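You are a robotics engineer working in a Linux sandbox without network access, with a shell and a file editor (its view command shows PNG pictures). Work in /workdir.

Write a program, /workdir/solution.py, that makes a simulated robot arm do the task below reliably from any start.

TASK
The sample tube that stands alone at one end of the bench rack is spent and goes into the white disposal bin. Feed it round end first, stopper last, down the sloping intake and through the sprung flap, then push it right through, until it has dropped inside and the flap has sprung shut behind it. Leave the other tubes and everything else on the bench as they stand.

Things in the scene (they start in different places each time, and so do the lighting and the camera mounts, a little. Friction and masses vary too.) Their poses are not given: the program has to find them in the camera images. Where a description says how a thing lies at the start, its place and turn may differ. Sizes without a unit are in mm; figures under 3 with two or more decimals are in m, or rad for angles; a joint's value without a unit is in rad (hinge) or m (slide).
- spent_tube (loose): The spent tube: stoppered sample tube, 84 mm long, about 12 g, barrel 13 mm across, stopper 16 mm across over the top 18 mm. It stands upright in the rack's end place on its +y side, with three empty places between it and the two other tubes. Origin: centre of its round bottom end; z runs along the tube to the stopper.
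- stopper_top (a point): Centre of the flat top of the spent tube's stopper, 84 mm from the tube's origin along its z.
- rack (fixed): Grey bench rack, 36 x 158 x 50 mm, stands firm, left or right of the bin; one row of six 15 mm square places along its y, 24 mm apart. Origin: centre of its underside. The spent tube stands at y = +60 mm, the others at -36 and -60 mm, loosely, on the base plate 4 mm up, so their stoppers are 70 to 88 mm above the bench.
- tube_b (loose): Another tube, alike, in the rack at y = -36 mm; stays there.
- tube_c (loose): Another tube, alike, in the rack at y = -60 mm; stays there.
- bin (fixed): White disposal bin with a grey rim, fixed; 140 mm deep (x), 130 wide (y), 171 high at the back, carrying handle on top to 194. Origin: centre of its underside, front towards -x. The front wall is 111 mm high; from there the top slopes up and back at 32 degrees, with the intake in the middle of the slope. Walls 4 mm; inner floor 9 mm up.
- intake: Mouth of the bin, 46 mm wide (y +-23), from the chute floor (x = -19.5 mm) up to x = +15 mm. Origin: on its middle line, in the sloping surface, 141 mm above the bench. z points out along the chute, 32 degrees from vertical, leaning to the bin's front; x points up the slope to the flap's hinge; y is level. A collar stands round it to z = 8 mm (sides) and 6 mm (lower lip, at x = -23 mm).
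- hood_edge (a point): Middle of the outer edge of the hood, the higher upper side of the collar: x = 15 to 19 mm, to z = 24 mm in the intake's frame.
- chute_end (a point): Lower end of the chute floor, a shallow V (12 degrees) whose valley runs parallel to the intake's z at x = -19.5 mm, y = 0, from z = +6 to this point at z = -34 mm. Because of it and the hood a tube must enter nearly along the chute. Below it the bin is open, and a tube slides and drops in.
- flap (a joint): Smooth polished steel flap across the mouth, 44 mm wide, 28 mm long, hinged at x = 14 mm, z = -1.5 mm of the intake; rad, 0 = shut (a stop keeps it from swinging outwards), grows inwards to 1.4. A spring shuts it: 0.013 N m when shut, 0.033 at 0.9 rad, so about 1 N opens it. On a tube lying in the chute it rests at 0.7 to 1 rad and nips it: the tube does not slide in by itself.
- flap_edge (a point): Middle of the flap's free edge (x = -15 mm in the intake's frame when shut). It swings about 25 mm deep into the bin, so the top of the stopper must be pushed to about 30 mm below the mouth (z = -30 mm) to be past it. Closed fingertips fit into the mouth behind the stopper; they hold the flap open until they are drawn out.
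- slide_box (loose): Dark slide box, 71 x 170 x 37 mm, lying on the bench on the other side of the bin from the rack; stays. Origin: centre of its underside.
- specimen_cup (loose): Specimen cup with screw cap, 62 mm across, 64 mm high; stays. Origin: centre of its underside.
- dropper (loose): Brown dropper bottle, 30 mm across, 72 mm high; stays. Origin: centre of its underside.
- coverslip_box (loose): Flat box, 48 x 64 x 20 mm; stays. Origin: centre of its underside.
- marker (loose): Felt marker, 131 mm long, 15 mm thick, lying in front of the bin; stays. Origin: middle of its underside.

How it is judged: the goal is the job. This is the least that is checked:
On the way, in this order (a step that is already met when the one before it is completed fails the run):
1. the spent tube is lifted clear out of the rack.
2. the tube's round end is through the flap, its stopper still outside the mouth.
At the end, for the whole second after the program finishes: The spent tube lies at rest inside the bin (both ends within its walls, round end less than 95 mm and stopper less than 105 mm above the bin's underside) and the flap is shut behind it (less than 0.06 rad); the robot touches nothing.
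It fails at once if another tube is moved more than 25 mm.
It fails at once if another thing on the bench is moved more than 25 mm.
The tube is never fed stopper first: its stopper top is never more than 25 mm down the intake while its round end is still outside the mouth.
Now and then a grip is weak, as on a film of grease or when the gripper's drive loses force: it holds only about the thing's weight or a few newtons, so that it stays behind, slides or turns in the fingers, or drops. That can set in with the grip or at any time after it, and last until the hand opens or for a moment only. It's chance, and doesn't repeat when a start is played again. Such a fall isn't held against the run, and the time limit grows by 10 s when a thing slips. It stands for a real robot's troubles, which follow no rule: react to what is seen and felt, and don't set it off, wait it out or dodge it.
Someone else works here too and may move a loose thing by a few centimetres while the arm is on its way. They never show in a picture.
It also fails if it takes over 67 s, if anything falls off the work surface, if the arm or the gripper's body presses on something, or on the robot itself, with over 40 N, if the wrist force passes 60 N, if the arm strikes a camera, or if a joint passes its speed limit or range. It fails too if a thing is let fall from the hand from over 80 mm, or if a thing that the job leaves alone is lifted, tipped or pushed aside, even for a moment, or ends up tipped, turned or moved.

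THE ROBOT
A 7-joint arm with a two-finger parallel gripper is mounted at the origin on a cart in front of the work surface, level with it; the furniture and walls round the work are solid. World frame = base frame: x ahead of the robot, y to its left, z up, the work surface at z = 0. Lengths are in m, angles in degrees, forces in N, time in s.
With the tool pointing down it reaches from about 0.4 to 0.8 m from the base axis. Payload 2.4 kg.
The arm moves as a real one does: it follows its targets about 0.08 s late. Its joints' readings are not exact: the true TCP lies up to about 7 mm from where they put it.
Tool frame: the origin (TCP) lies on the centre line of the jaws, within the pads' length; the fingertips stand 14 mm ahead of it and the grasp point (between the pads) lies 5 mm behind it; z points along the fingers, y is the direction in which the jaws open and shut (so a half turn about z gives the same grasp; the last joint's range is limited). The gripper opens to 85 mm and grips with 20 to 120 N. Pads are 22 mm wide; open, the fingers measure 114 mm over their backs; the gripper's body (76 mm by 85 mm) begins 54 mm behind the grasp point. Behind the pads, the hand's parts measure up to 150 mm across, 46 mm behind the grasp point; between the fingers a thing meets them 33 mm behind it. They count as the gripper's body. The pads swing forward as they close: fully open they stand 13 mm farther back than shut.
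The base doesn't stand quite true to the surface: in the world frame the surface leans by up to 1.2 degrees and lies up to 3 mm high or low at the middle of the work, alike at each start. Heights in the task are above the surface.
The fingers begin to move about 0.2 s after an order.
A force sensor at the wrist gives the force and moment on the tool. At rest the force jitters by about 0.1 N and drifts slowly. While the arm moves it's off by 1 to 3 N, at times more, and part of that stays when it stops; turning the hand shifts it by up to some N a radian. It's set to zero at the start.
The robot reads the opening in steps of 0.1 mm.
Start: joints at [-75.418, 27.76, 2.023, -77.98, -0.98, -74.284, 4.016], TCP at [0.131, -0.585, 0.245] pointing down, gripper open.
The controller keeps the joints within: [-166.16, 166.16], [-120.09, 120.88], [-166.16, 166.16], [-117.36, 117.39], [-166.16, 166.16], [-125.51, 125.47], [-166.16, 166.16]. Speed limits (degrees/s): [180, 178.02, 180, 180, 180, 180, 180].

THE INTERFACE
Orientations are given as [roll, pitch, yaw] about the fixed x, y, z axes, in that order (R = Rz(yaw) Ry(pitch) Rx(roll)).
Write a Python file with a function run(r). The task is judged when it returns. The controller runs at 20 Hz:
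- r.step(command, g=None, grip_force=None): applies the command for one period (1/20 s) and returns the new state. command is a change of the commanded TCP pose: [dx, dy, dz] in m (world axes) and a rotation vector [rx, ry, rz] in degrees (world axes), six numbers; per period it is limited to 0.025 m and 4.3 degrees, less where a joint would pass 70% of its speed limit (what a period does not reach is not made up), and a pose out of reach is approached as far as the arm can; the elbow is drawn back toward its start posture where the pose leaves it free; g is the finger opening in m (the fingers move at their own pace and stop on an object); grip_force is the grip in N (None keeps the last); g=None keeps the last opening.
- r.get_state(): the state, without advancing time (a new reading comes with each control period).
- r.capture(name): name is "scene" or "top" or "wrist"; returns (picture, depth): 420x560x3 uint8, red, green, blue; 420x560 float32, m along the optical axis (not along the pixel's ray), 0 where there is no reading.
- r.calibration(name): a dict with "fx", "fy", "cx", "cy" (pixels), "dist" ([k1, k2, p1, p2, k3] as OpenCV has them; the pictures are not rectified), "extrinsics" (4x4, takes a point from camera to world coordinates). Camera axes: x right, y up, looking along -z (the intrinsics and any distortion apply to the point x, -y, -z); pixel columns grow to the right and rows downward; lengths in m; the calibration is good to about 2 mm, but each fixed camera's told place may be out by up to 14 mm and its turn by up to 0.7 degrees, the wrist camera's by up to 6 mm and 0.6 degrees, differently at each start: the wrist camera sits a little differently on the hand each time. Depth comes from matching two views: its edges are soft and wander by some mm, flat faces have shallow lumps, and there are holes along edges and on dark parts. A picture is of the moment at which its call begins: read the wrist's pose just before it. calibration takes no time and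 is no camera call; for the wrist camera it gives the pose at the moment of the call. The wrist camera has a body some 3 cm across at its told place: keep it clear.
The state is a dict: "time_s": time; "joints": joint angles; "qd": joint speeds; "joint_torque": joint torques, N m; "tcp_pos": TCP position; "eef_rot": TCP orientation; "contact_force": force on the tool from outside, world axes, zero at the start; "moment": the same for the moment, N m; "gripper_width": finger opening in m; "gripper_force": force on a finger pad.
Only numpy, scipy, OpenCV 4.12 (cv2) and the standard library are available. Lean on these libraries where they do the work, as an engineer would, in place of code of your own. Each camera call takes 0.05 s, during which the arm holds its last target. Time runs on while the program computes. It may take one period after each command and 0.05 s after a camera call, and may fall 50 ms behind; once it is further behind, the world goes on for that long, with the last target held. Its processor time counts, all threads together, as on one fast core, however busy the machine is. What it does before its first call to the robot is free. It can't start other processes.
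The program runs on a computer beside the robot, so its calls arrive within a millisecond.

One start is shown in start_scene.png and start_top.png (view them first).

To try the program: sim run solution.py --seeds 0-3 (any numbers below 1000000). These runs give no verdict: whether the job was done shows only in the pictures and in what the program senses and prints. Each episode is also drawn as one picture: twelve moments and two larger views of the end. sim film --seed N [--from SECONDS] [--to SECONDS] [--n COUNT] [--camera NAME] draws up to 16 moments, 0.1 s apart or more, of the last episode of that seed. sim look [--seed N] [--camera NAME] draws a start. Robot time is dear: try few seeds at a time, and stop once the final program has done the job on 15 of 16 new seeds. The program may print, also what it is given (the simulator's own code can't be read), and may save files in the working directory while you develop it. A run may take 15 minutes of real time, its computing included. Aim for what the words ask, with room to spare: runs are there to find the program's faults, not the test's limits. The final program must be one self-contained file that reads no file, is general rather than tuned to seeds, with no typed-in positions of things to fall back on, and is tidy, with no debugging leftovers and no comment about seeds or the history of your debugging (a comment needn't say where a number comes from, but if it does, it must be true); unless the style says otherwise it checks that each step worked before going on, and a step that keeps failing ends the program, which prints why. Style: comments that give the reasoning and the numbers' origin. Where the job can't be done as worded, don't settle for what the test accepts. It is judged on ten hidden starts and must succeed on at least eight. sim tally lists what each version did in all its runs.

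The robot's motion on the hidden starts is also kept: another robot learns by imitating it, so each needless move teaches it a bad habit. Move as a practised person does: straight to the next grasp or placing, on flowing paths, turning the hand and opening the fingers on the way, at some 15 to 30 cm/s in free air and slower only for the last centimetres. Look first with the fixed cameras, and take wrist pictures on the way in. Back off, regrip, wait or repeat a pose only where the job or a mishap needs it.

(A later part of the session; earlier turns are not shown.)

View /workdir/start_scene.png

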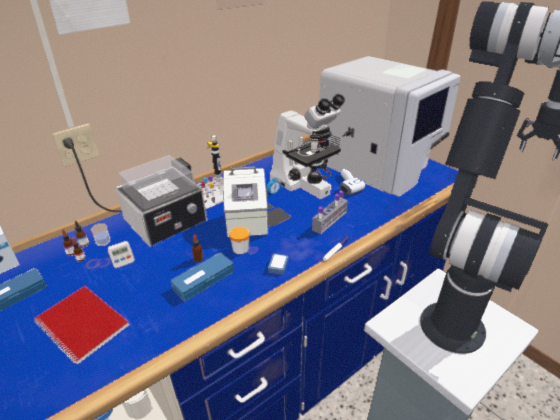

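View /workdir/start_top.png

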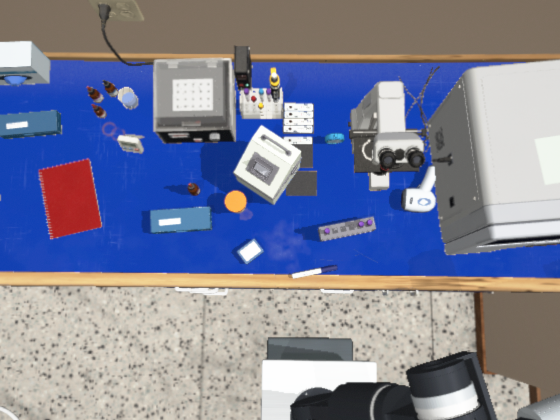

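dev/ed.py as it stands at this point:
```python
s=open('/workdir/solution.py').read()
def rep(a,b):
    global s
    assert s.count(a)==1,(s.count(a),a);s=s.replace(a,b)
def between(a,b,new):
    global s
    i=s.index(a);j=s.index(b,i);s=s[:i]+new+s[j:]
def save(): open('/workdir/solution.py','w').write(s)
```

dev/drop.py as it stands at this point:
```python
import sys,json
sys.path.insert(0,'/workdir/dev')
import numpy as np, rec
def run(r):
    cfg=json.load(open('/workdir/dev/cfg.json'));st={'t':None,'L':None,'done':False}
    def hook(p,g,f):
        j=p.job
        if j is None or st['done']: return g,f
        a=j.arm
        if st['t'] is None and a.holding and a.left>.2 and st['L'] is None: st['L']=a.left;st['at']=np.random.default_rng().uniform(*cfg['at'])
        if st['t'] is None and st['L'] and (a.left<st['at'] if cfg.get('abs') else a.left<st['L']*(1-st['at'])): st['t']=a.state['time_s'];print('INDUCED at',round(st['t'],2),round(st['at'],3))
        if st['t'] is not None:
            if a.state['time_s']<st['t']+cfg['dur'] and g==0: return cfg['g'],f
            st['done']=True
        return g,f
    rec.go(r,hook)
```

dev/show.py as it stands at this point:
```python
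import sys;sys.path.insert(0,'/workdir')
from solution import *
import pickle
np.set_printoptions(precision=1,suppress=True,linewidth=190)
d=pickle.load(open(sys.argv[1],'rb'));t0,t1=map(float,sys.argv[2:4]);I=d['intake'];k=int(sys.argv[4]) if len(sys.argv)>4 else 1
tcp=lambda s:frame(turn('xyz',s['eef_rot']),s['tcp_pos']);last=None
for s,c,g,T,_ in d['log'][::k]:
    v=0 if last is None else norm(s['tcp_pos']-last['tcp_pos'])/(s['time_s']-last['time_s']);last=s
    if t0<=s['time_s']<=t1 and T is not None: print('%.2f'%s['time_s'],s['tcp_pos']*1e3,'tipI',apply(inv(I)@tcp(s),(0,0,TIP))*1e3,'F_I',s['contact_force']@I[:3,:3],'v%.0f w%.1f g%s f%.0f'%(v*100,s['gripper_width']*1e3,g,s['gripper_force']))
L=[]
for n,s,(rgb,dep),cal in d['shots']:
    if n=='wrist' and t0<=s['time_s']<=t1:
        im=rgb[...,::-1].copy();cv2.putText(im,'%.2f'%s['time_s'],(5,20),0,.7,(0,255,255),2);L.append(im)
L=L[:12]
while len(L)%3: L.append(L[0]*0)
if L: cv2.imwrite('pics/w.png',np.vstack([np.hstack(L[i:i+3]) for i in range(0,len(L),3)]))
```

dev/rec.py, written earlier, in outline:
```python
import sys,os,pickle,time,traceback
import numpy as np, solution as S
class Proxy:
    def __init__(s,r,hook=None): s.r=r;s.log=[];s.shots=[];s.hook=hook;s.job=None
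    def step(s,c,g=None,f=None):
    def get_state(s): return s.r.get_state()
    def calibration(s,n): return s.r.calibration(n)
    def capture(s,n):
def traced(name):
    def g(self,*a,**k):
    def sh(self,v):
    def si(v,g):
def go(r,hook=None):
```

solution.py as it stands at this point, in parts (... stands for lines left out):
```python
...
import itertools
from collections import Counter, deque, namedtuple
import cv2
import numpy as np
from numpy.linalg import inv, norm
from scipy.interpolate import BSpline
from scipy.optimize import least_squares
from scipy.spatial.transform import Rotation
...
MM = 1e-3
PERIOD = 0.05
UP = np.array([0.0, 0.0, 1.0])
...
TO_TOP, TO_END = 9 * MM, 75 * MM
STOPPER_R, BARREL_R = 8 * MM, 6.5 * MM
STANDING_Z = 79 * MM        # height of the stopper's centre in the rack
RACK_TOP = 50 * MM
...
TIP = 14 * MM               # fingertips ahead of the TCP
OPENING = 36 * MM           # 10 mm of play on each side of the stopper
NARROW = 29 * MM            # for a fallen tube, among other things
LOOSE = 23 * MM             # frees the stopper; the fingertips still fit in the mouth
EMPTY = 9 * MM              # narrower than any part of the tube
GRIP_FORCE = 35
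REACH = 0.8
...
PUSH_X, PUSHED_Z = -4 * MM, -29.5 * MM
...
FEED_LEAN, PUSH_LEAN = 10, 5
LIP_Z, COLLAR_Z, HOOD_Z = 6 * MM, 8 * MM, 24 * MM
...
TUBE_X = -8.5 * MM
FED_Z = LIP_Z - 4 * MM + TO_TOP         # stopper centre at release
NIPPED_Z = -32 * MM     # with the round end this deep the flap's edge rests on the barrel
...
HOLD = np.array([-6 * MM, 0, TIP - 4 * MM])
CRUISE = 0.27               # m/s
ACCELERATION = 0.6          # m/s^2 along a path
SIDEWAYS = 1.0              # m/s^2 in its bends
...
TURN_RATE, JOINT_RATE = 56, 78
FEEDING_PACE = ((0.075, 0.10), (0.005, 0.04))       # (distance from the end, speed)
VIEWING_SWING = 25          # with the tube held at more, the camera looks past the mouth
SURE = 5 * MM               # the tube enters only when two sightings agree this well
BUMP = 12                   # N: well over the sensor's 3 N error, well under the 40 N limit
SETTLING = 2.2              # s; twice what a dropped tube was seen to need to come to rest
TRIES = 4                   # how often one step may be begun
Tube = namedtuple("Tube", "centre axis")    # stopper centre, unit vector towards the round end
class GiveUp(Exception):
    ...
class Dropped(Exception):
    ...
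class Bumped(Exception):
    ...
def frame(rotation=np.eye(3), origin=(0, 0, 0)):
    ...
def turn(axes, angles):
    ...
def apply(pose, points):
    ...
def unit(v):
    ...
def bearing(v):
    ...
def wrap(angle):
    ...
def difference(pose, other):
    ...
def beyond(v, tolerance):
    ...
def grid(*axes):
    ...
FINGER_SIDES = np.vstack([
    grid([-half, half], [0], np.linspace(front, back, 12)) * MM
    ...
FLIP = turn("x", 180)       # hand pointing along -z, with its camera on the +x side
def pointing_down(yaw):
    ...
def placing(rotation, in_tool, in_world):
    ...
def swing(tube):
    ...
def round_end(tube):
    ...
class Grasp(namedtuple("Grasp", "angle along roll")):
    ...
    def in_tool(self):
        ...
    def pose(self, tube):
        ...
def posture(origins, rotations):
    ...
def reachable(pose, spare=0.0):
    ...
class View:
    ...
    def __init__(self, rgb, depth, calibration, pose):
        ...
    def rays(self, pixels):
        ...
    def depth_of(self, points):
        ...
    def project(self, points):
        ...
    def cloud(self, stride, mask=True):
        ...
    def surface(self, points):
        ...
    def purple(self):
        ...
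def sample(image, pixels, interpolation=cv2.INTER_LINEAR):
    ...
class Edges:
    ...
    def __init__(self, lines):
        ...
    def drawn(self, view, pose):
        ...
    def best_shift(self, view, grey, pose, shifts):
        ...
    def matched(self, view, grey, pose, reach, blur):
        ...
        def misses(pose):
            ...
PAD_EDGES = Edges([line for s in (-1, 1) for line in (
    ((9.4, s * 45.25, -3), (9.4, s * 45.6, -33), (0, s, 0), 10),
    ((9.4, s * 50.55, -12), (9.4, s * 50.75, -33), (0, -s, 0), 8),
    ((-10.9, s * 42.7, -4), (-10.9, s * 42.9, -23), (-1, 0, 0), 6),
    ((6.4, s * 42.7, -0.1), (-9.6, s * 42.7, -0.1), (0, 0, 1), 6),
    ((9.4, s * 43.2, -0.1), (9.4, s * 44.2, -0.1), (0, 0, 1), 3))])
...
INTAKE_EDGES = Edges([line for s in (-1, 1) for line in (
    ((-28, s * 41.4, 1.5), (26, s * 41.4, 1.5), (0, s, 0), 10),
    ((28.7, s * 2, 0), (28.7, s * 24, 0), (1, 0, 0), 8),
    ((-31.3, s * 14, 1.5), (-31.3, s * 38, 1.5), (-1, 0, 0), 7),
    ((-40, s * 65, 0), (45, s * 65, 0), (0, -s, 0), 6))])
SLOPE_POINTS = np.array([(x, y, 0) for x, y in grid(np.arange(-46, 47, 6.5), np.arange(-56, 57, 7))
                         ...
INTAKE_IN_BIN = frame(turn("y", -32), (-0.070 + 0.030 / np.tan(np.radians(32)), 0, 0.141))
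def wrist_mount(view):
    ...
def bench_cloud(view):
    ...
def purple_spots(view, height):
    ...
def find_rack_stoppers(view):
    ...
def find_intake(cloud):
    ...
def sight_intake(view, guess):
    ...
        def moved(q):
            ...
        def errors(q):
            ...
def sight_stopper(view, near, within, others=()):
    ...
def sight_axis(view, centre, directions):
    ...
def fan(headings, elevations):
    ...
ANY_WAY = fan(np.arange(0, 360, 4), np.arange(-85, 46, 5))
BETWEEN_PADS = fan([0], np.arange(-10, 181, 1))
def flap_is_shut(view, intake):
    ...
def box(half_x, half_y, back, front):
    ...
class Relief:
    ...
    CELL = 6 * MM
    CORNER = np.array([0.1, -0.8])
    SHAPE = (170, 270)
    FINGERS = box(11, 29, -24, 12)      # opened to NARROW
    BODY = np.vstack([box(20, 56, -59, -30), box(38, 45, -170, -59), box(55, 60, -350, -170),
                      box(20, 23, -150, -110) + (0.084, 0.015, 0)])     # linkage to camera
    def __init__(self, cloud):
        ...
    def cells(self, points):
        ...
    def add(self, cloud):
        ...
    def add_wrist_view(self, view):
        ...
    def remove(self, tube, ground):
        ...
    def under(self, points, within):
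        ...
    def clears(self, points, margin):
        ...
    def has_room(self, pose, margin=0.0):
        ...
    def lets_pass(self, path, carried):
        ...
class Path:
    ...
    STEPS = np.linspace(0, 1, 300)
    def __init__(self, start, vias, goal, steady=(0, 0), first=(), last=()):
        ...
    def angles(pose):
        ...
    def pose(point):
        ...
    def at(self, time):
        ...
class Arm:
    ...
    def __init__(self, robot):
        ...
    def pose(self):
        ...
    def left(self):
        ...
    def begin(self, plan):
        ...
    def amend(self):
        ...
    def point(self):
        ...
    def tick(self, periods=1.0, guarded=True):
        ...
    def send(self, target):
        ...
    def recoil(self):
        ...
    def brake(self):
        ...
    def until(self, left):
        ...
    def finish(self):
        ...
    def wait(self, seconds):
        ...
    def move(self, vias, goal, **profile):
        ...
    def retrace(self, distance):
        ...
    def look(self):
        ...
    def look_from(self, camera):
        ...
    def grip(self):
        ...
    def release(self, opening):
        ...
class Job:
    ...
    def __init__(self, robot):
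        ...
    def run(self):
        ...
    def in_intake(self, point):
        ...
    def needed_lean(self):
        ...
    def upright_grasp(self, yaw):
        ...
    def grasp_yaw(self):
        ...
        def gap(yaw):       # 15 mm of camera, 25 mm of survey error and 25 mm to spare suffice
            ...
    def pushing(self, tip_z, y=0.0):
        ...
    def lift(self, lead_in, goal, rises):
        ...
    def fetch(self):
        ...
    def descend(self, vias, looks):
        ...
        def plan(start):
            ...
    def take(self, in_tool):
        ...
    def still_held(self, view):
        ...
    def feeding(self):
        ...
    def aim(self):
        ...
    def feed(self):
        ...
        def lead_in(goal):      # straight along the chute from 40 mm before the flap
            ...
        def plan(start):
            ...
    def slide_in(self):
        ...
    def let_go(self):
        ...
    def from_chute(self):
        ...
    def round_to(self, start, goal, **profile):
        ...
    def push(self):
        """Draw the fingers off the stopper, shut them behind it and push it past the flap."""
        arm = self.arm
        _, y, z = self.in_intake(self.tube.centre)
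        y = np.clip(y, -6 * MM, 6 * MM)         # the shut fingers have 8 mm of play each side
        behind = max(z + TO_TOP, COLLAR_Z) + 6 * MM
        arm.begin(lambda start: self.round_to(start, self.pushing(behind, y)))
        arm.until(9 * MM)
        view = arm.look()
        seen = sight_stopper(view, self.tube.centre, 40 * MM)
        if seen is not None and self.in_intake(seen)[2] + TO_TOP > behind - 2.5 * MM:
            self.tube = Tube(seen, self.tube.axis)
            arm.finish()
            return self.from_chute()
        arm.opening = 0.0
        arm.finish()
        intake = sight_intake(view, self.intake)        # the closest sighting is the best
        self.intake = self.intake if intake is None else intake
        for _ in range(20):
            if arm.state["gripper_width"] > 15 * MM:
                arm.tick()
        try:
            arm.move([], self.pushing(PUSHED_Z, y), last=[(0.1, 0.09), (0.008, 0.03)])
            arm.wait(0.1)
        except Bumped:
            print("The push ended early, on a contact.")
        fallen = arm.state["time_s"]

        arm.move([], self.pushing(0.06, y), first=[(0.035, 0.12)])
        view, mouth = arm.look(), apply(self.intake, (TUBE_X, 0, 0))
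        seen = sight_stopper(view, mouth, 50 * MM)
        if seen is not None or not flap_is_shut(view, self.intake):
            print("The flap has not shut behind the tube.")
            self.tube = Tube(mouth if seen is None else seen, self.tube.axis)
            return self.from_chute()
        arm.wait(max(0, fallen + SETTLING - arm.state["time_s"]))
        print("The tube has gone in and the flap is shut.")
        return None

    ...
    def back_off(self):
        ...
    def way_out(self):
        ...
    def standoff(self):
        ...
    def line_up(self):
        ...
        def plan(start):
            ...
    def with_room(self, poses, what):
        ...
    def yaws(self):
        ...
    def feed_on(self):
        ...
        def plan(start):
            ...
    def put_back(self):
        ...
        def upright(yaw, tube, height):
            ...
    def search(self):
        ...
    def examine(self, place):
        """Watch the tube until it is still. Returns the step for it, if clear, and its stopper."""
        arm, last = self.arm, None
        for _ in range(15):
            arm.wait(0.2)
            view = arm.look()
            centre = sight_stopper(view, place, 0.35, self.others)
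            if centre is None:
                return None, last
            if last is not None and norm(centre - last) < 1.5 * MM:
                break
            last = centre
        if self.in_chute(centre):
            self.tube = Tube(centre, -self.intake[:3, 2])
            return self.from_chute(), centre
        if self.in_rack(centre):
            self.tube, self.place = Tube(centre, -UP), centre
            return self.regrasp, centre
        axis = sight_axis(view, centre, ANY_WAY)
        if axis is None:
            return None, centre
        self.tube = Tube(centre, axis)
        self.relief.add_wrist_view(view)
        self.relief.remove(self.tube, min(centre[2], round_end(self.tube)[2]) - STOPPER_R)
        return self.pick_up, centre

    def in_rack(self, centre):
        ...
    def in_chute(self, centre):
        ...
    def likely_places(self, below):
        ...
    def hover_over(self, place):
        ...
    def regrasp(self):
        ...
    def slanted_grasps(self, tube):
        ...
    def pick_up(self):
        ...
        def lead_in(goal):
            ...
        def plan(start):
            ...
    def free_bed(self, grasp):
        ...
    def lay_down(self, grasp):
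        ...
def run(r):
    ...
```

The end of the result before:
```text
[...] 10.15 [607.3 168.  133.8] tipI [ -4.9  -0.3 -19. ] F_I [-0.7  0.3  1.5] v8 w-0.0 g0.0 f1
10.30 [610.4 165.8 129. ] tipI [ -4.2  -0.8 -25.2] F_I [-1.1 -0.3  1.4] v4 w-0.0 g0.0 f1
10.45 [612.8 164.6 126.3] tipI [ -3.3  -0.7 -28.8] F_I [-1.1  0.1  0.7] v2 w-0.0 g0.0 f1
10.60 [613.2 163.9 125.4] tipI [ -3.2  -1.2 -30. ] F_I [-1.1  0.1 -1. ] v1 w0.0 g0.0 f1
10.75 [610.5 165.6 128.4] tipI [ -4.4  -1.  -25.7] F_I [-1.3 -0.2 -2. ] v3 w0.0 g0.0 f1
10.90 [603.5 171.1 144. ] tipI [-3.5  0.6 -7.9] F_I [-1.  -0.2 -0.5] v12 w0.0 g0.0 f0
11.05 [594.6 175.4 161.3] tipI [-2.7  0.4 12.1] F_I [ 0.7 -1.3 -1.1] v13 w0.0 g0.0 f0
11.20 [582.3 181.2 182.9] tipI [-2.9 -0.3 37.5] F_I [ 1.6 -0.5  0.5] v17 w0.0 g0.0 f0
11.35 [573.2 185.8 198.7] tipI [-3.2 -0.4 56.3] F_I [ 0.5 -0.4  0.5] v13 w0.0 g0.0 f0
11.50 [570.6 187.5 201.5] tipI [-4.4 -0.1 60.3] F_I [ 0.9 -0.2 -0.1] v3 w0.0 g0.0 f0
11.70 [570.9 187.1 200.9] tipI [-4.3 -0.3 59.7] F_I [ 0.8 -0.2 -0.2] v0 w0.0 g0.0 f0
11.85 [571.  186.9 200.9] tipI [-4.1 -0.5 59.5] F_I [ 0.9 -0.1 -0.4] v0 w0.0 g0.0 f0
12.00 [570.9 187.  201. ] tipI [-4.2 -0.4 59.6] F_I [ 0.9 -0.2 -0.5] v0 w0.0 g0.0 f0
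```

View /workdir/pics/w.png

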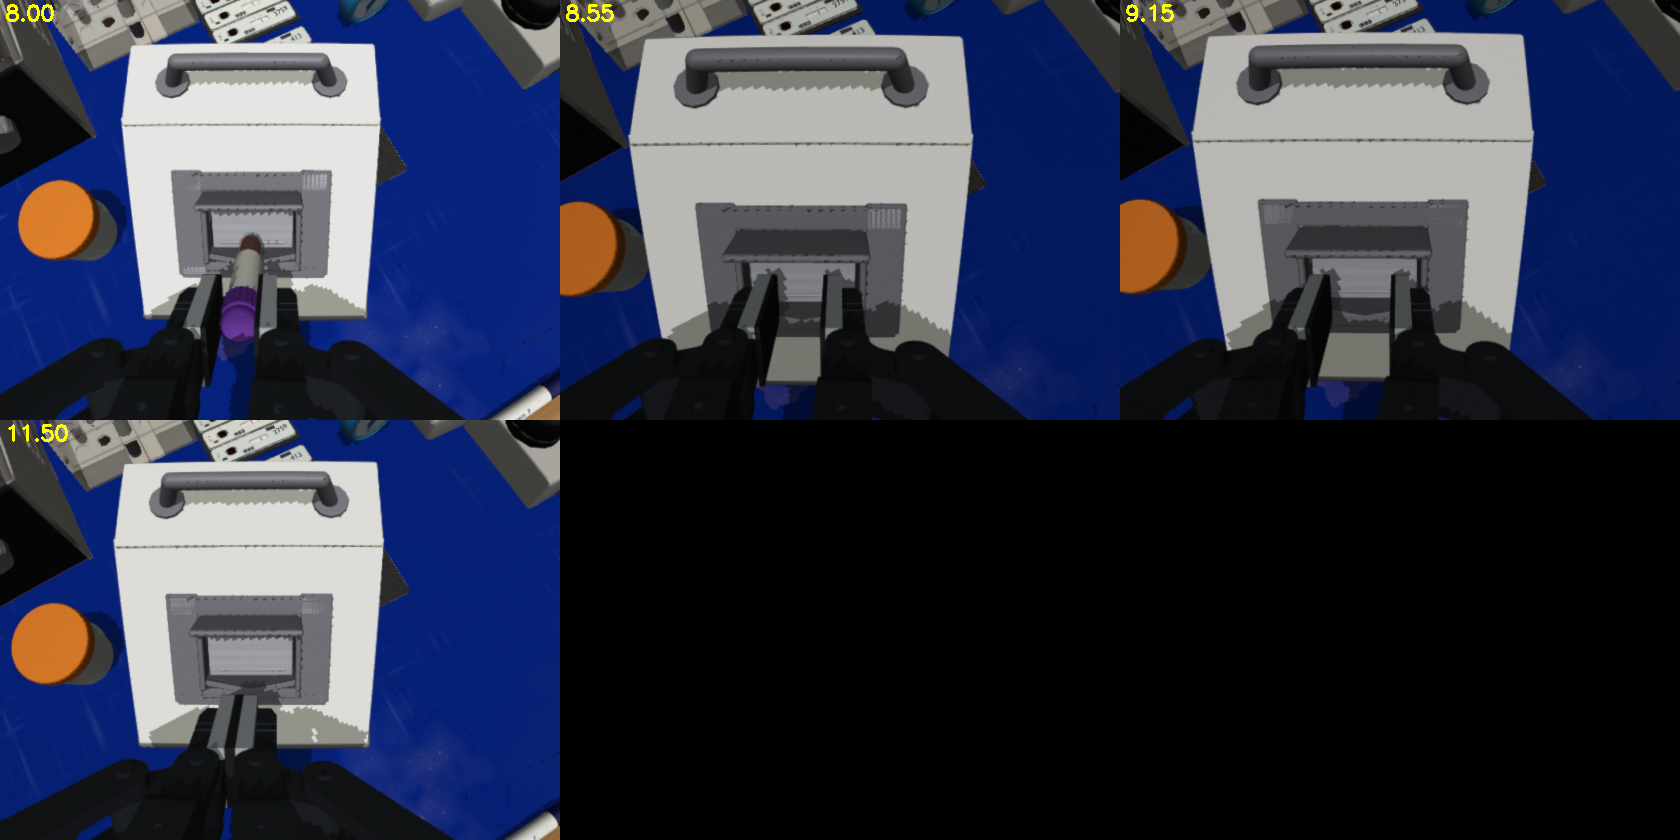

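```bash
cd /workdir && cat > dev/t14.py <<'E'
import sys,glob,os,pickle;sys.path.insert(0,'/workdir')
from solution import *
np.set_printoptions(precision=0,suppress=True,linewidth=190)
tcp=lambda s:frame(turn('xyz',s['eef_rot']),s['tcp_pos'])
for f in sorted(glob.glob('data/run_*.pkl'),key=os.path.getmtime):
    d=pickle.load(open(f,'rb'));I=d['intake'];out=[]
    if 'mount' not in d: continue
    for n,s,(rgb,dep),cal in d['shots']:
        if n!='wrist': continue
        tip=apply(inv(I)@tcp(s),(0,0,TIP))
        if norm(tip)>0.035: continue
        v=View(rgb,dep,cal,tcp(s)@d['mount'])
        c=sight_stopper(v,apply(I,(TUBE_X,0,FED_Z)),40*MM)
        area=((v.purple()>0.1)&(dep>0)&(dep<0.2)).sum()
        out.append('w%.0f %s px%d'%(s['gripper_width']*1e3,None if c is None else apply(inv(I),c)*1e3,area))
    print(f,' | '.join(out))
E
python3 dev/t14.py; sim film --seed 57 --from 7.8 --to 9.3 --n 12
```

```text
data/run_466_64.pkl w14 [-8. -0. 33.] px1872 | w26 [-13.   1.  23.] px1677 | w0 [-8. -1.  4.] px738
data/run_492_144.pkl w14 [-8. -1. 20.] px1541 | w23 [-11.   0.  11.] px1641
data/run_474_213.pkl w14 [-8.  0. 22.] px1469 | w23 [-10.   1.  11.] px1520
data/run_456_95.pkl w14 [-8. -2. 19.] px1562 | w23 [-11.  -1.  12.] px1504
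data/run_463_169.pkl w14 [-8.  0. 22.] px1756 | w23 [-11.   0.  12.] px1719
data/run_485_82.pkl 
data/run_472_58.pkl w14 [-8. -0. 23.] px1648 | w14 [-10.   1.  23.] px1583 | w23 [-12.   3.  11.] px1698
data/run_409_57.pkl w14 [-7. -0. 20.] px1733 | w14 [-9. -0. 18.] px1704
data/run_472_56.pkl w14 [-8.  1. 22.] px1654 | w23 [-12.  -0.  12.] px1608
data/run_410_57.pkl w14 [-8. -0. 20.] px1731 | w23 [-11.  -1.  12.] px1736
data/run_485_81.pkl w14 [-7.  1. 20.] px1753 | w23 [-11.  -1.  12.] px1542
data/run_520_138.pkl w14 [-9. -0. 21.] px1589 | w23 [-11.  -1.  11.] px1563
data/run_436_79.pkl 
data/run_448_208.pkl 
data/run_463_184.pkl 
data/run_457_151.pkl 
data/run_442_151.pkl 
data/run_452_164.pkl w14 [-9. -0. 19.] px1731 | w23 [-11.  -1.  11.] px1623
data/run_529_62.pkl w14 [-9.  2. 42.] px1748 | w14 [-12.   1.  22.] px1650 | w23 [-11.   0.  12.] px1641
data/run_444_209.pkl w14 [-9.  1. 42.] px1512 | w14 [-12.   2.  21.] px1449 | w14 [-13.   1.  15.] px1412 | w23 [-11.   0.   9.] px1472
data/run_463_228.pkl w14 [-8. -0. 22.] px1710 | w23 [-11.  -2.  12.] px1739
data/run_435_244.pkl w14 [-9.  1. 22.] px1372 | w23 [-12.   1.  11.] px1520
data/run_501_106.pkl w14 [-8.  0. 22.] px1562 | w23 [-11.  -1.  12.] px1608
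data/run_445_114.pkl w14 [-8.  0. 23.] px1601 | w23 [-12.  -0.  12.] px1672
data/run_468_67.pkl w14 [-8. -0. 21.] px1592 | w23 [-11.   0.  11.] px1597
data/run_468_35.pkl w14 [-8.  0. 21.] px1799 | w23 [-11.  -0.  12.] px1760
data/run_449_71.pkl w14 [-8.  0. 20.] px1582 | w23 [-11.   0.  12.] px1619
data/run_470_154.pkl w14 [-9. -1. 18.] px1502 | w23 [-12.  -0.  12.] px1576
data/run_493_180.pkl w14 [-8.  0. 19.] px1565 | w23 [-11.  -1.  12.] px1564
data/run_508_58.pkl w14 [-8.  1. 21.] px1477 | w23 [-11.  -1.  11.] px1516
data/run_461_122.pkl w14 [-9. -0. 19.] px1441 | w23 [-11.   0.  11.] px1499
data/run_446_206.pkl w14 [-8. -0. 21.] px1731 | w23 [-12.   0.  13.] px1581
data/run_430_187.pkl w16 [-10.  -1.  19.] px1752 | w23 [-11.  -1.  12.] px1737
data/run_492_153.pkl w16 [-9.  0. 21.] px1552 | w23 [-11.  -1.  12.] px1556
data/run_471_167.pkl w17 None px0 | w23 None px0
data/run_488_63.pkl w17 [-14.  -1.  45.] px2562 | w23 [-14.  -1.  45.] px2822 | w14 [-7. -0. 20.] px1621 | w23 [-11.   0.  11.] px1568
data/run_529_118.pkl w17 [-13.  -1.  42.] px2519 | w23 [-13.  -1.  42.] px2706 | w14 [-8.  1. 20.] px1539 | w23 [-12.  -1.   9.] px1607
picture: /workdir/pics/part_2_57.png
```

View /workdir/pics/part_2_57.png

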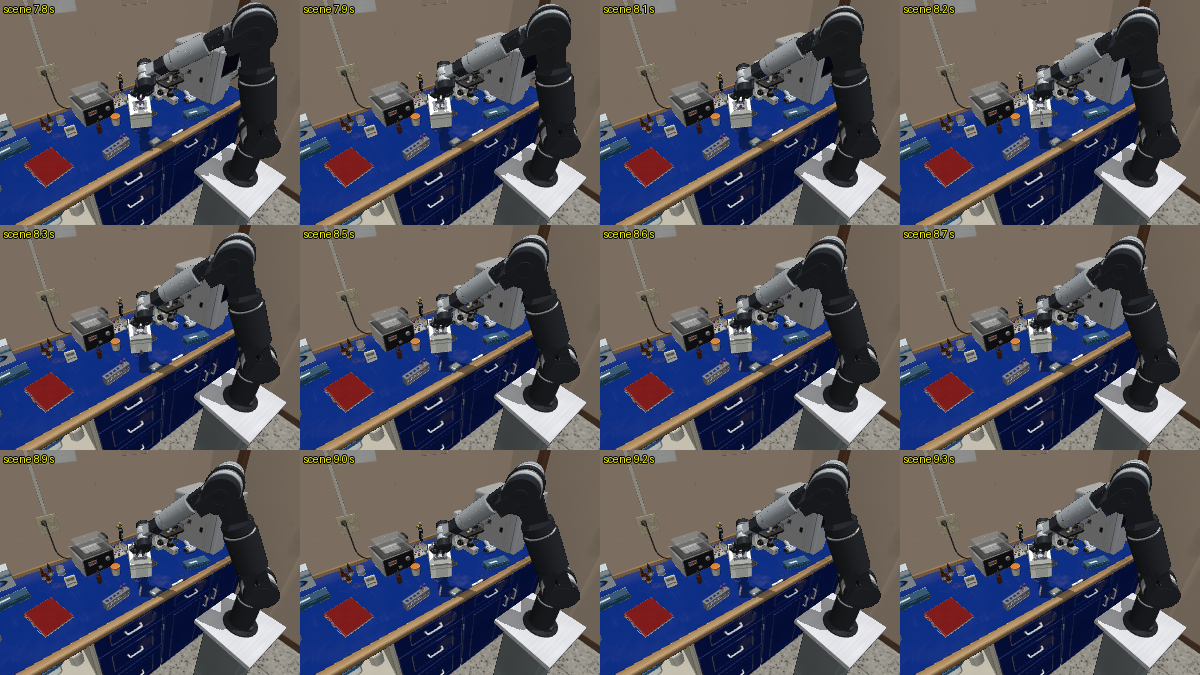

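```bash
cd /workdir/dev && cat > edit13.py <<'E'
from ed import *
rep('''        seen = sight_stopper(view, self.tube.centre, 40 * MM)
        if seen is not None and''','''        seen = sight_stopper(view, self.tube.centre, 40 * MM)
        if seen is None and z > LIP_Z:      # that far out, a stopper is in plain view
            print("The tube is not in the chute.")
            arm.finish()
            return self.search
        if seen is not None and''')
save()
E
python3 edit13.py && cd .. && echo '{"abs":1,"at":[0.074,0.0741],"dur":2.0,"g":0.0175}' > dev/cfg.json && sim run dev/drop.py --seeds 57
```

```text
seed 57: ran (38.48 s, 0.13 s of it while the program computed)
  peaks (forces smoothed over 0.04 s; joint_speed as a share of its limit): {'wrist_N': 2.89, 'joint_speed': 0.43}
  printed:
    0.00 fetch [483. 457.  79.] [-0. -0. -1.]
    5.65 feed [472. 467.  76.] [-0. -0. -1.]
      intake None
      intake (array([ 1.5, -0.6, -1.9]), np.float64(-27.2))
      intake (array([ 0.6, -0.1,  0.1]), np.float64(-27.1))
    INDUCED at 7.8 0.074
      8.00 held True [-5.4 -0.   6.8] -3.0
      intake (array([ 0.5, -0.1, -0.2]), np.float64(-27.1))
      8.55 held False [-5.4 -0.   6.8] -3.0
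    8.90 push [597. 174. 146.] [ 0.47 -0.24 -0.85]
    The tube is not in the chute.
    9.30 search [597. 174. 146.] [ 0.47 -0.24 -0.85]
    9.80 hover_over [597. 174. 146.] [ 0.47 -0.24 -0.85]
    11.75 pick_up [487. 232.   6.] [-0.92  0.4   0.  ]
    16.50 lay_down [491. 229.   8.] [-0.92  0.39  0.  ]
    21.28 search [491. 229.   8.] [-0.92  0.39  0.  ]
    22.08 pick_up [460.  50.   8.] [-0.12  0.99  0.  ]
    24.43 feed [462.  52.   9.] [-0.12  0.99  0.  ]
    27.98 line_up [462.  52.   9.] [-0.12  0.99  0.  ]
      intake (array([-1.1,  1. ,  0.6]), np.float64(-27.2))
      intake (array([1. , 0. , 0.3]), np.float64(-27.2))
    30.13 feed_on [588. 180. 162.] [ 0.47 -0.24 -0.85]
    33.28 push [597. 175. 146.] [ 0.47 -0.24 -0.85]
      intake (array([ 0.4, -1.1, -1.1]), np.float64(-27.3))
    The tube has gone in and the flap is shut.
    /workdir/data/run_471_167.pkl lean 0 yaw -24 j4 -114.6
seed 57 drawn, picture: /workdir/pics/film_75_57.png
1 run
```

View /workdir/pics/film_75_57.png

```bash
cd /workdir && python3 dev/show.py data/run_471_167.pkl 11 40 10 | cut -c1-130 | head -5
```

View /workdir/pics/w.png

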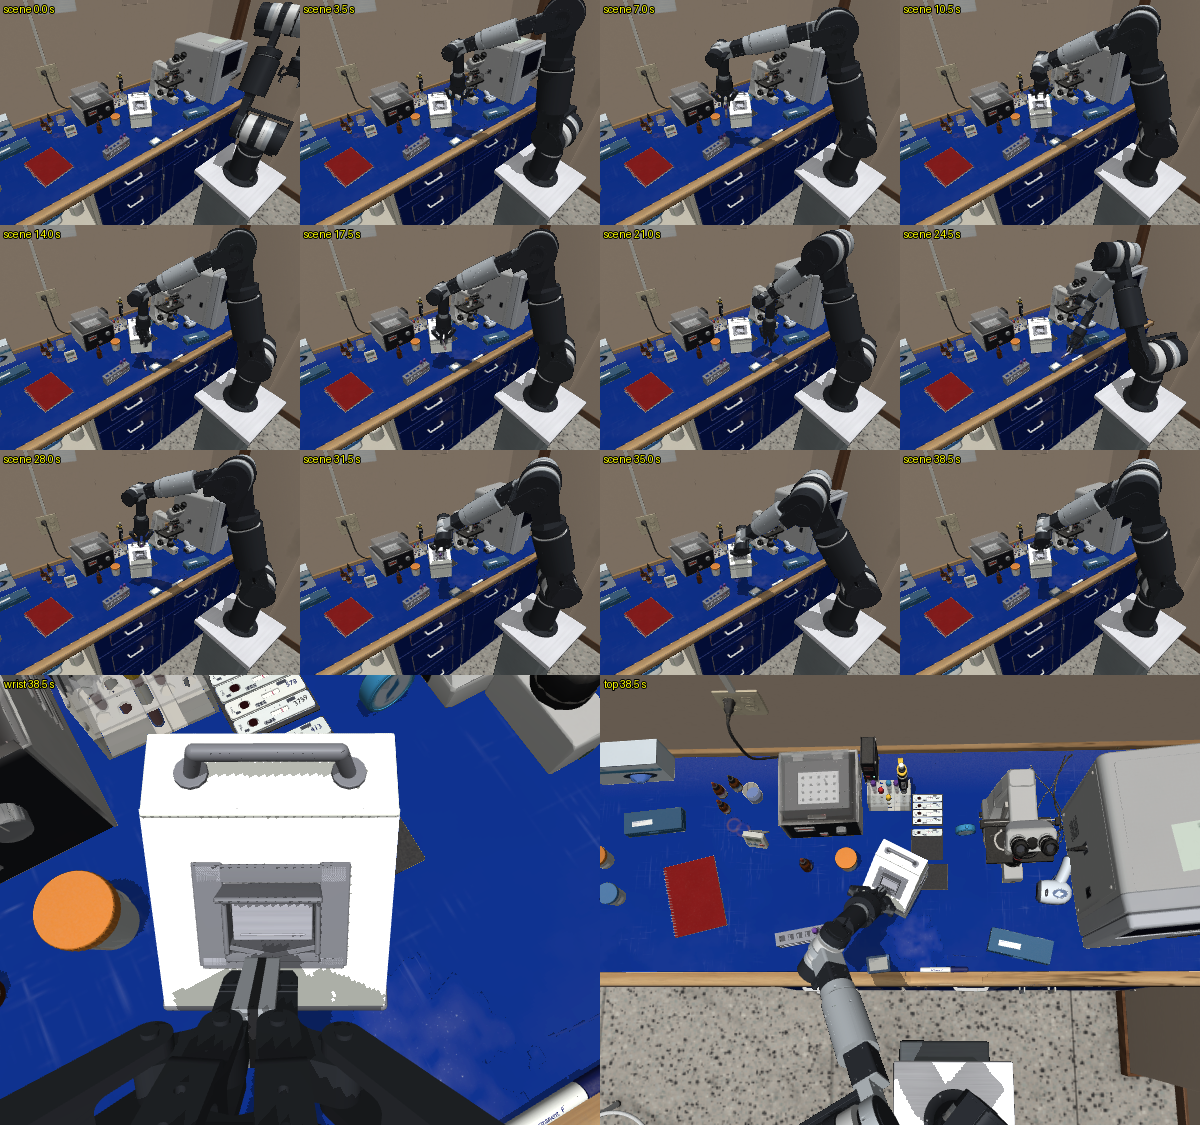

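```text
11.35 [481.6 233.2 240.2] tipI [-76.2  -0.6 148.1] F_I [ 0.3 -0.2 -0.4] v9 w36.0 g0.036000000000000004 f0
11.95 [482.2 232.5 238.4] tipI [-76.4  -1.  146.1] F_I [ 1.3 -0.3  0.2] v0 w36.0 g0.029 f0
12.45 [476.6 235.3 206.4] tipI [-98.6  -1.  122.2] F_I [1.2 0.1 0.4] v7 w29.0 g0.029 f0
12.95 [474.1 236.6 188.2] tipI [-110.7   -0.9  108.3] F_I [ 1.   0.6 -0.3] v4 w29.0 g0.029 f0
13.45 [472.  237.7 172.6] tipI [-120.9   -0.8   96.2] F_I [ 1.4 -0.  -0.3] v3 w29.0 g0.029 f0
```

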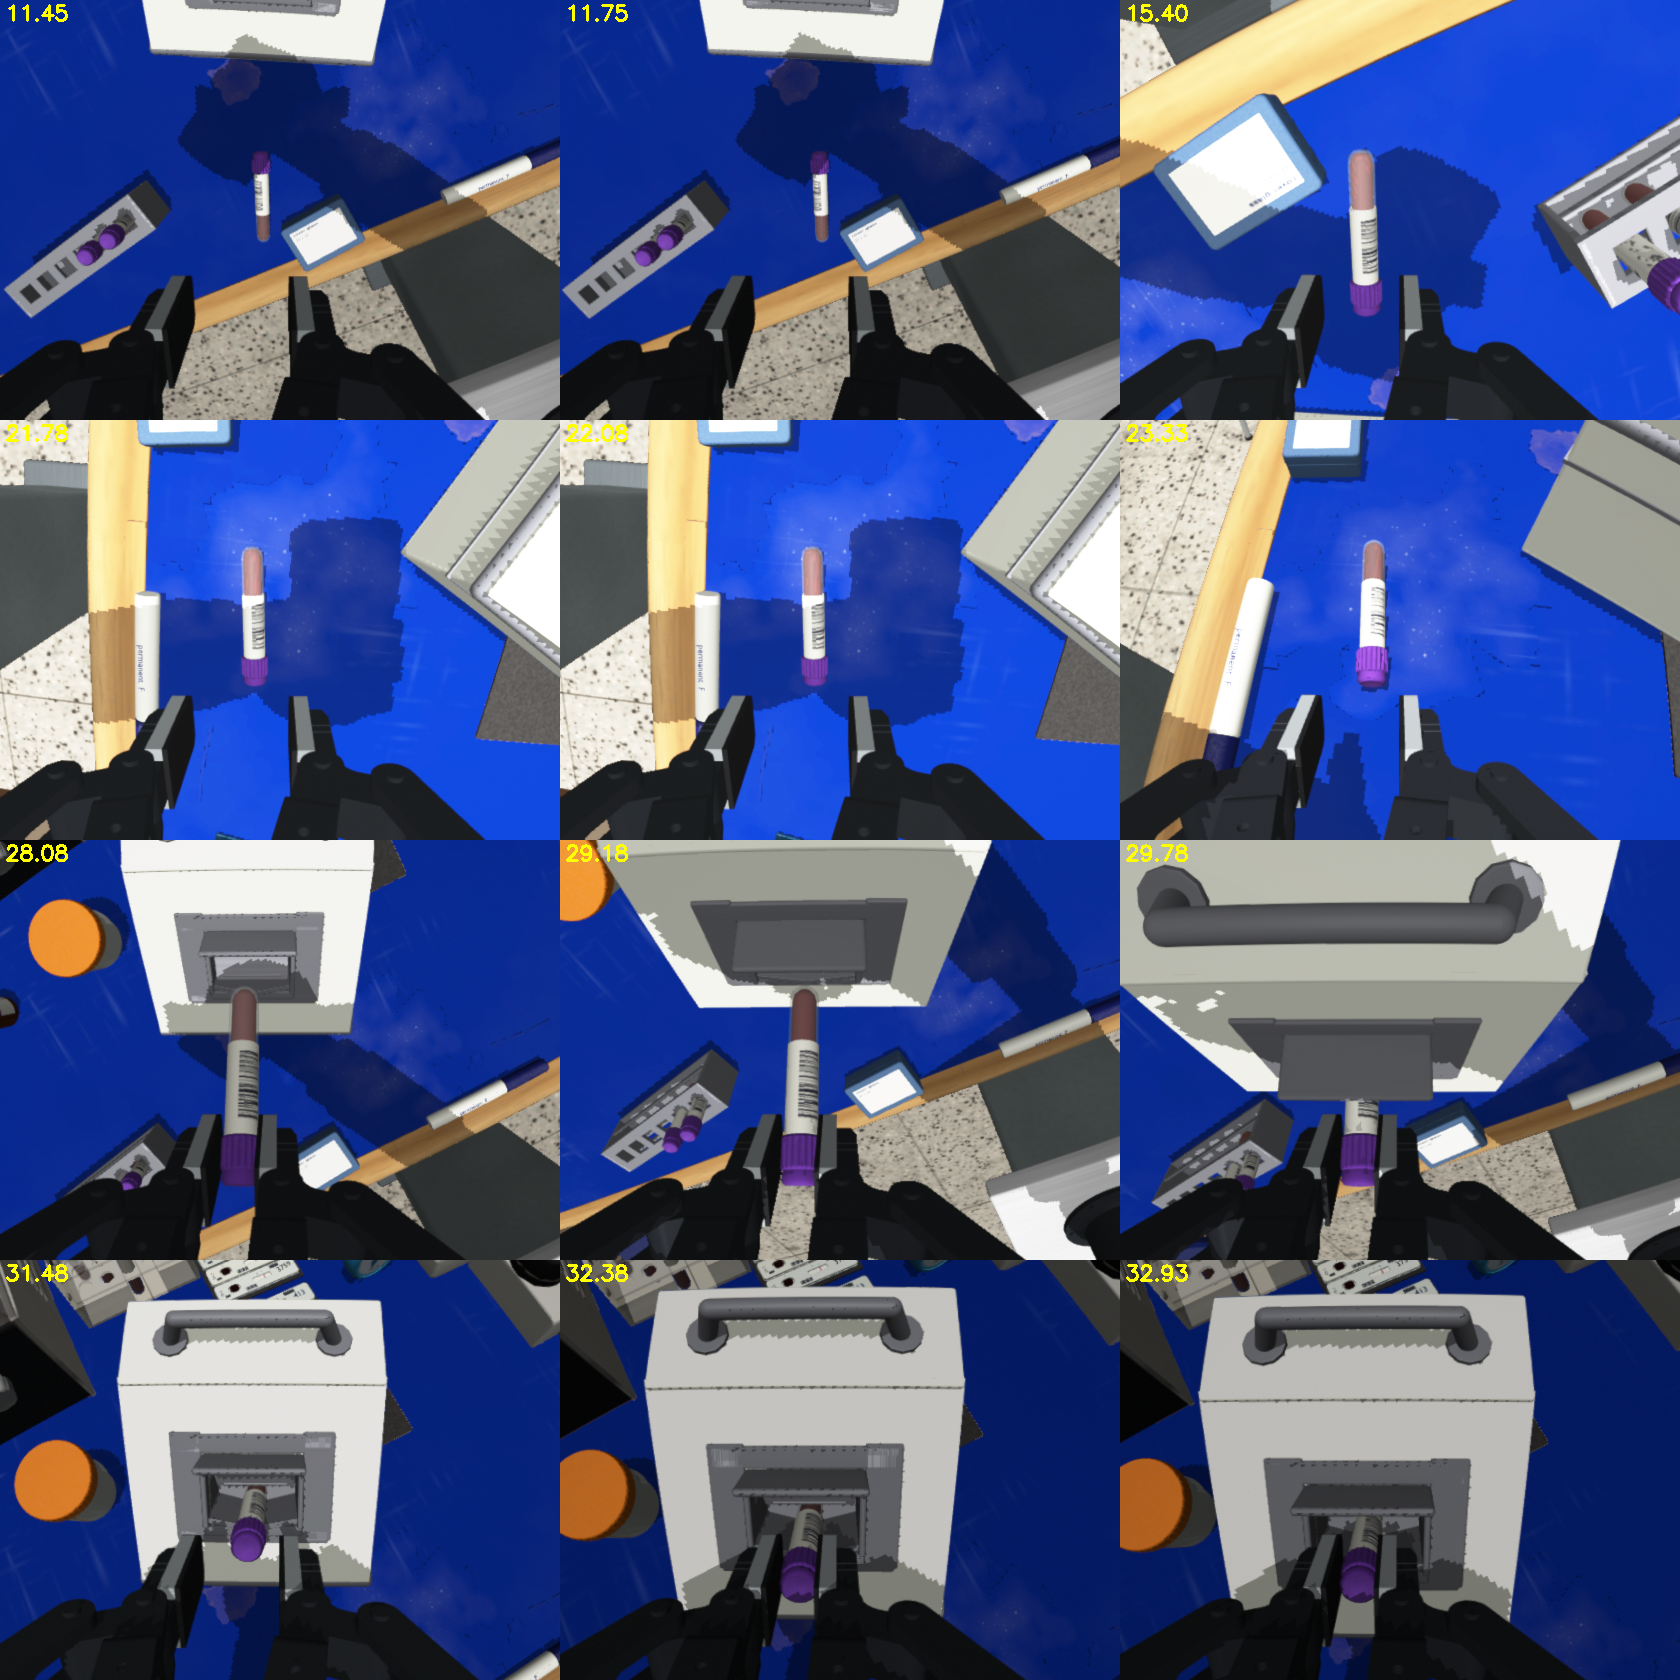

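```bash
cd /workdir && echo '{"abs":1,"at":[0.22,0.26],"dur":1.6,"g":0.0158}' > dev/cfg.json && sim run dev/drop.py --seeds 59-60
```

```text
seed 59: ran (13.65 s)
  peaks (forces smoothed over 0.04 s; joint_speed as a share of its limit): {'wrist_N': 2.76, 'joint_speed': 0.36}
  printed:
    0.00 fetch [429. 362.  79.] [-0. -0. -1.]
    5.30 feed [432. 381.  77.] [-0. -0. -1.]
    INDUCED at 6.5 0.232
      intake None
      intake (array([ 3.7,  5.2, -2.2]), np.float64(-25.8))
      intake (array([-0.1,  0. , -0. ]), np.float64(-25.7))
      intake (array([-0.1, -0.1,  0. ]), np.float64(-25.8))
    8.45 push [571. 125. 146.] [ 0.47 -0.23 -0.85]
      intake (array([ 0.2, -0.4, -0. ]), np.float64(-26.0))
    The tube has gone in and the flap is shut.
    /workdir/data/run_432_118.pkl lean 7 yaw -24 j4 -108.6
seed 60: ran (11.9 s)
  peaks (forces smoothed over 0.04 s; joint_speed as a share of its limit): {'wrist_N': 2.64, 'joint_speed': 0.44}
  printed:
    0.00 fetch [ 455. -108.   79.] [-0. -0. -1.]
    3.65 feed [ 443. -101.   81.] [-0. -0. -1.]
    INDUCED at 4.7 0.248
      intake (array([-0.3,  5.1,  2.9]), np.float64(-9.4))
      intake (array([-0.5, -1.3,  0.1]), np.float64(-8.7))
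      intake (array([-0.7, -1.7, -0.4]), np.float64(-8.5))
    6.70 push [586.  99. 147.] [ 0.52 -0.09 -0.85]
      intake (array([-0.7,  0.2, -0.1]), np.float64(-8.5))
    The tube has gone in and the flap is shut.
    /workdir/data/run_442_97.pkl lean 7 yaw -6 j4 -112.2
seed 59 drawn, picture: /workdir/pics/film_77_59.png
seed 60 drawn, picture: /workdir/pics/film_77_60.png
2 run
```

```bash
cd /workdir && cat > dev/force.py <<'E'
import sys
sys.path.insert(0,'/workdir/dev')
import rec
S=rec.S
def run(r):
    orig=S.Job.still_held;st={'n':0}
    def sh(self,v):
        o=orig(self,v)
        if self.arm.left<0.07 and st['n']==0: st['n']=1;print('FORCED weak');return False
        return o
    S.Job.still_held=sh
    try: rec.go(r)
    finally: S.Job.still_held=orig
E
sim run dev/force.py --seeds 61; echo '{"abs":1,"at":[0.15,0.17],"dur":0.25,"g":0.0161}' > dev/cfg.json && sim run dev/drop.py --seeds 62
```

```text
seed 61: ran (21.75 s)
  peaks (forces smoothed over 0.04 s; joint_speed as a share of its limit): {'wrist_N': 4.57, 'joint_speed': 0.38}
  printed:
    0.00 fetch [445. 400.  79.] [-0. -0. -1.]
    5.40 feed [437. 412.  77.] [-0. -0. -1.]
      intake None
      intake (array([ 4.6, -1.5, -2.5]), np.float64(-16.5))
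      intake (array([ 0.4, -0.2, -0. ]), np.float64(-16.4))
    FORCED weak
    8.10 put_back [437. 412.  77.] [-0. -0. -1.]
    The tube has shifted in the fingers; standing it in the rack to take it afresh.
      10.35 held True [-6.  0. 10.] 10.0
    11.85 search [437. 412.  77.] [-0. -0. -1.]
    12.65 regrasp [438. 414.  77.] [-0. -0. -1.]
    13.30 feed [438. 414.  77.] [-0. -0. -1.]
      intake None
      intake (array([-0.3,  0.2,  0.1]), np.float64(-16.4))
      intake (array([ 0.3, -0.1, -0.1]), np.float64(-16.3))
      intake (array([ 0.5,  0.1, -0.2]), np.float64(-16.5))
    16.55 push [551. 115. 146.] [ 0.5  -0.16 -0.85]
      intake (array([ 0.5,  0.1, -0.2]), np.float64(-16.6))
    The tube has gone in and the flap is shut.
    /workdir/data/run_437_111.pkl lean 10 yaw -19 j4 -111.7
seed 61 drawn, picture: /workdir/pics/film_78_61.png
1 run
seed 62: ran (10.35 s)
  peaks (forces smoothed over 0.04 s; joint_speed as a share of its limit): {'wrist_N': 2.62, 'joint_speed': 0.35}
  printed:
    0.00 fetch [459. 512.  79.] [-0. -0. -1.]
    5.85 feed [475. 527.  77.] [-0. -0. -1.]
    INDUCED at 7.35 0.151
      intake None
      intake (array([  1.4, -10.5,  -1.6]), np.float64(-28.6))
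      intake (array([ 0.3,  0.1, -0.3]), np.float64(-28.7))
    The tube is not between the fingers any more.
    8.20 search [475. 527.  77.] [-0. -0. -1.]
    9.00 pick_up [509. 325.   6.] [-0.19 -0.   -0.98]
    GIVEUP the tube has fallen where the hand cannot take it
    /workdir/data/run_474_229.pkl lean 0 yaw -30 j4 -111.5
seed 62 drawn, picture: /workdir/pics/film_79_62.png
1 run
```

```bash
cd /workdir && python3 dev/show.py data/run_474_229.pkl 7 11 10 | cut -c1-130 | head -5
```

View /workdir/pics/w.png

```text
7.45 [521.5 327.1 260.7] tipI [-37.5  45.6 150.3] F_I [ 0.2 -1.9 -1.3] v25 w14.0 g0.0161 f34
8.05 [556.  257.5 219.5] tipI [-2.9  1.8 81.1] F_I [ 0.9 -0.2 -0.5] v15 w0.0 g0.0 f0
8.55 [559.2 252.3 210.6] tipI [-3.1 -1.2 70.7] F_I [ 0.5 -0.4 -0.2] v2 w20.8 g0.036000000000000004 f0
```

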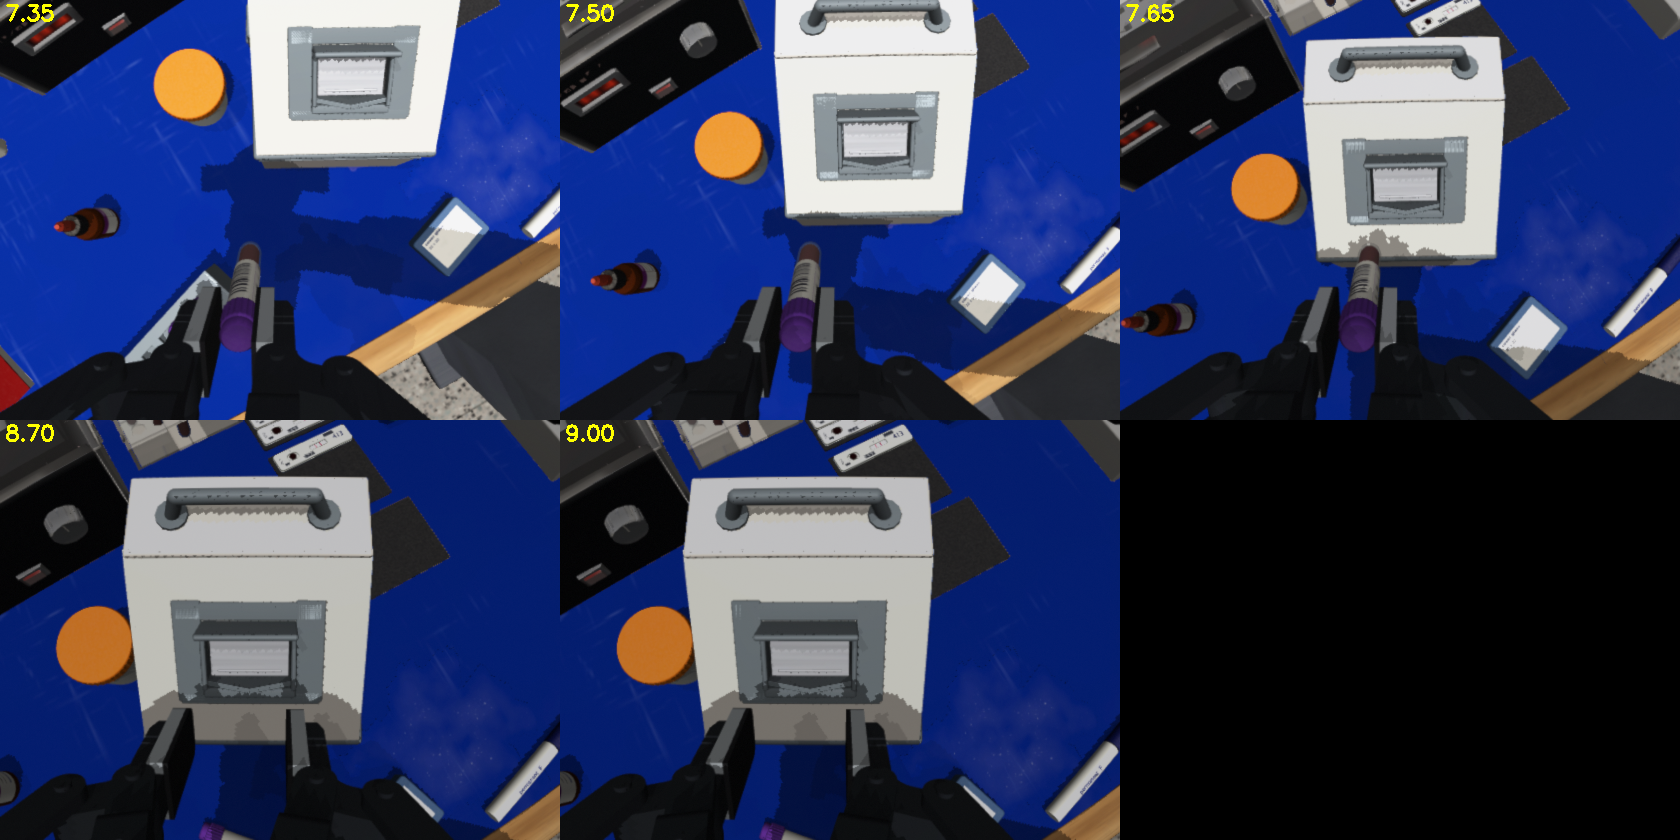

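```bash
cd /workdir/dev && cat > edit14.py <<'E'
from ed import *
rep('''        axis = sight_axis(view, centre, ANY_WAY)
''','''        above_bench = centre[2] + TO_END * ANY_WAY[:, 2] > -5 * MM
        axis = sight_axis(view, centre, ANY_WAY[above_bench])
''')
save()
E
python3 edit14.py && cd .. && echo '{"abs":1,"at":[0.151,0.1511],"dur":0.25,"g":0.0161}' > dev/cfg.json && sim run dev/drop.py --seeds 62
```

```text
seed 62: ran (36.55 s)
  peaks (forces smoothed over 0.04 s; joint_speed as a share of its limit): {'wrist_N': 3.03, 'joint_speed': 0.38}
  printed:
    0.00 fetch [459. 512.  79.] [-0. -0. -1.]
    5.85 feed [475. 527.  77.] [-0. -0. -1.]
    INDUCED at 7.35 0.151
      intake None
      intake (array([  1.4, -10.5,  -1.6]), np.float64(-28.6))
      intake (array([ 0.3,  0.1, -0.3]), np.float64(-28.7))
    The tube is not between the fingers any more.
    8.20 search [475. 527.  77.] [-0. -0. -1.]
    9.00 hover_over [475. 527.  77.] [-0. -0. -1.]
    10.90 pick_up [506. 324.   5.] [-0.72 -0.69  0.  ]
    13.80 lay_down [508. 324.   6.] [-0.73 -0.68  0.  ]
    18.05 search [508. 324.   6.] [-0.73 -0.68  0.  ]
    18.85 pick_up [419. 325.   6.] [ 0.23 -0.97  0.  ]
    23.90 feed [417. 323.   4.] [ 0.2  -0.98  0.  ]
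    26.00 line_up [417. 323.   4.] [ 0.2  -0.98  0.  ]
      intake (array([-0. ,  0.9,  0.4]), np.float64(-28.6))
      intake (array([1.1, 0.5, 0.4]), np.float64(-28.4))
    28.20 feed_on [582. 242. 162.] [ 0.46 -0.26 -0.85]
    31.35 push [591. 237. 146.] [ 0.46 -0.26 -0.85]
      intake (array([-0.2, -0.7, -0.9]), np.float64(-29.0))
    The tube has gone in and the flap is shut.
    /workdir/data/run_474_229.pkl lean 0 yaw -30 j4 -111.5
seed 62 drawn, picture: /workdir/pics/film_80_62.png
1 run
```

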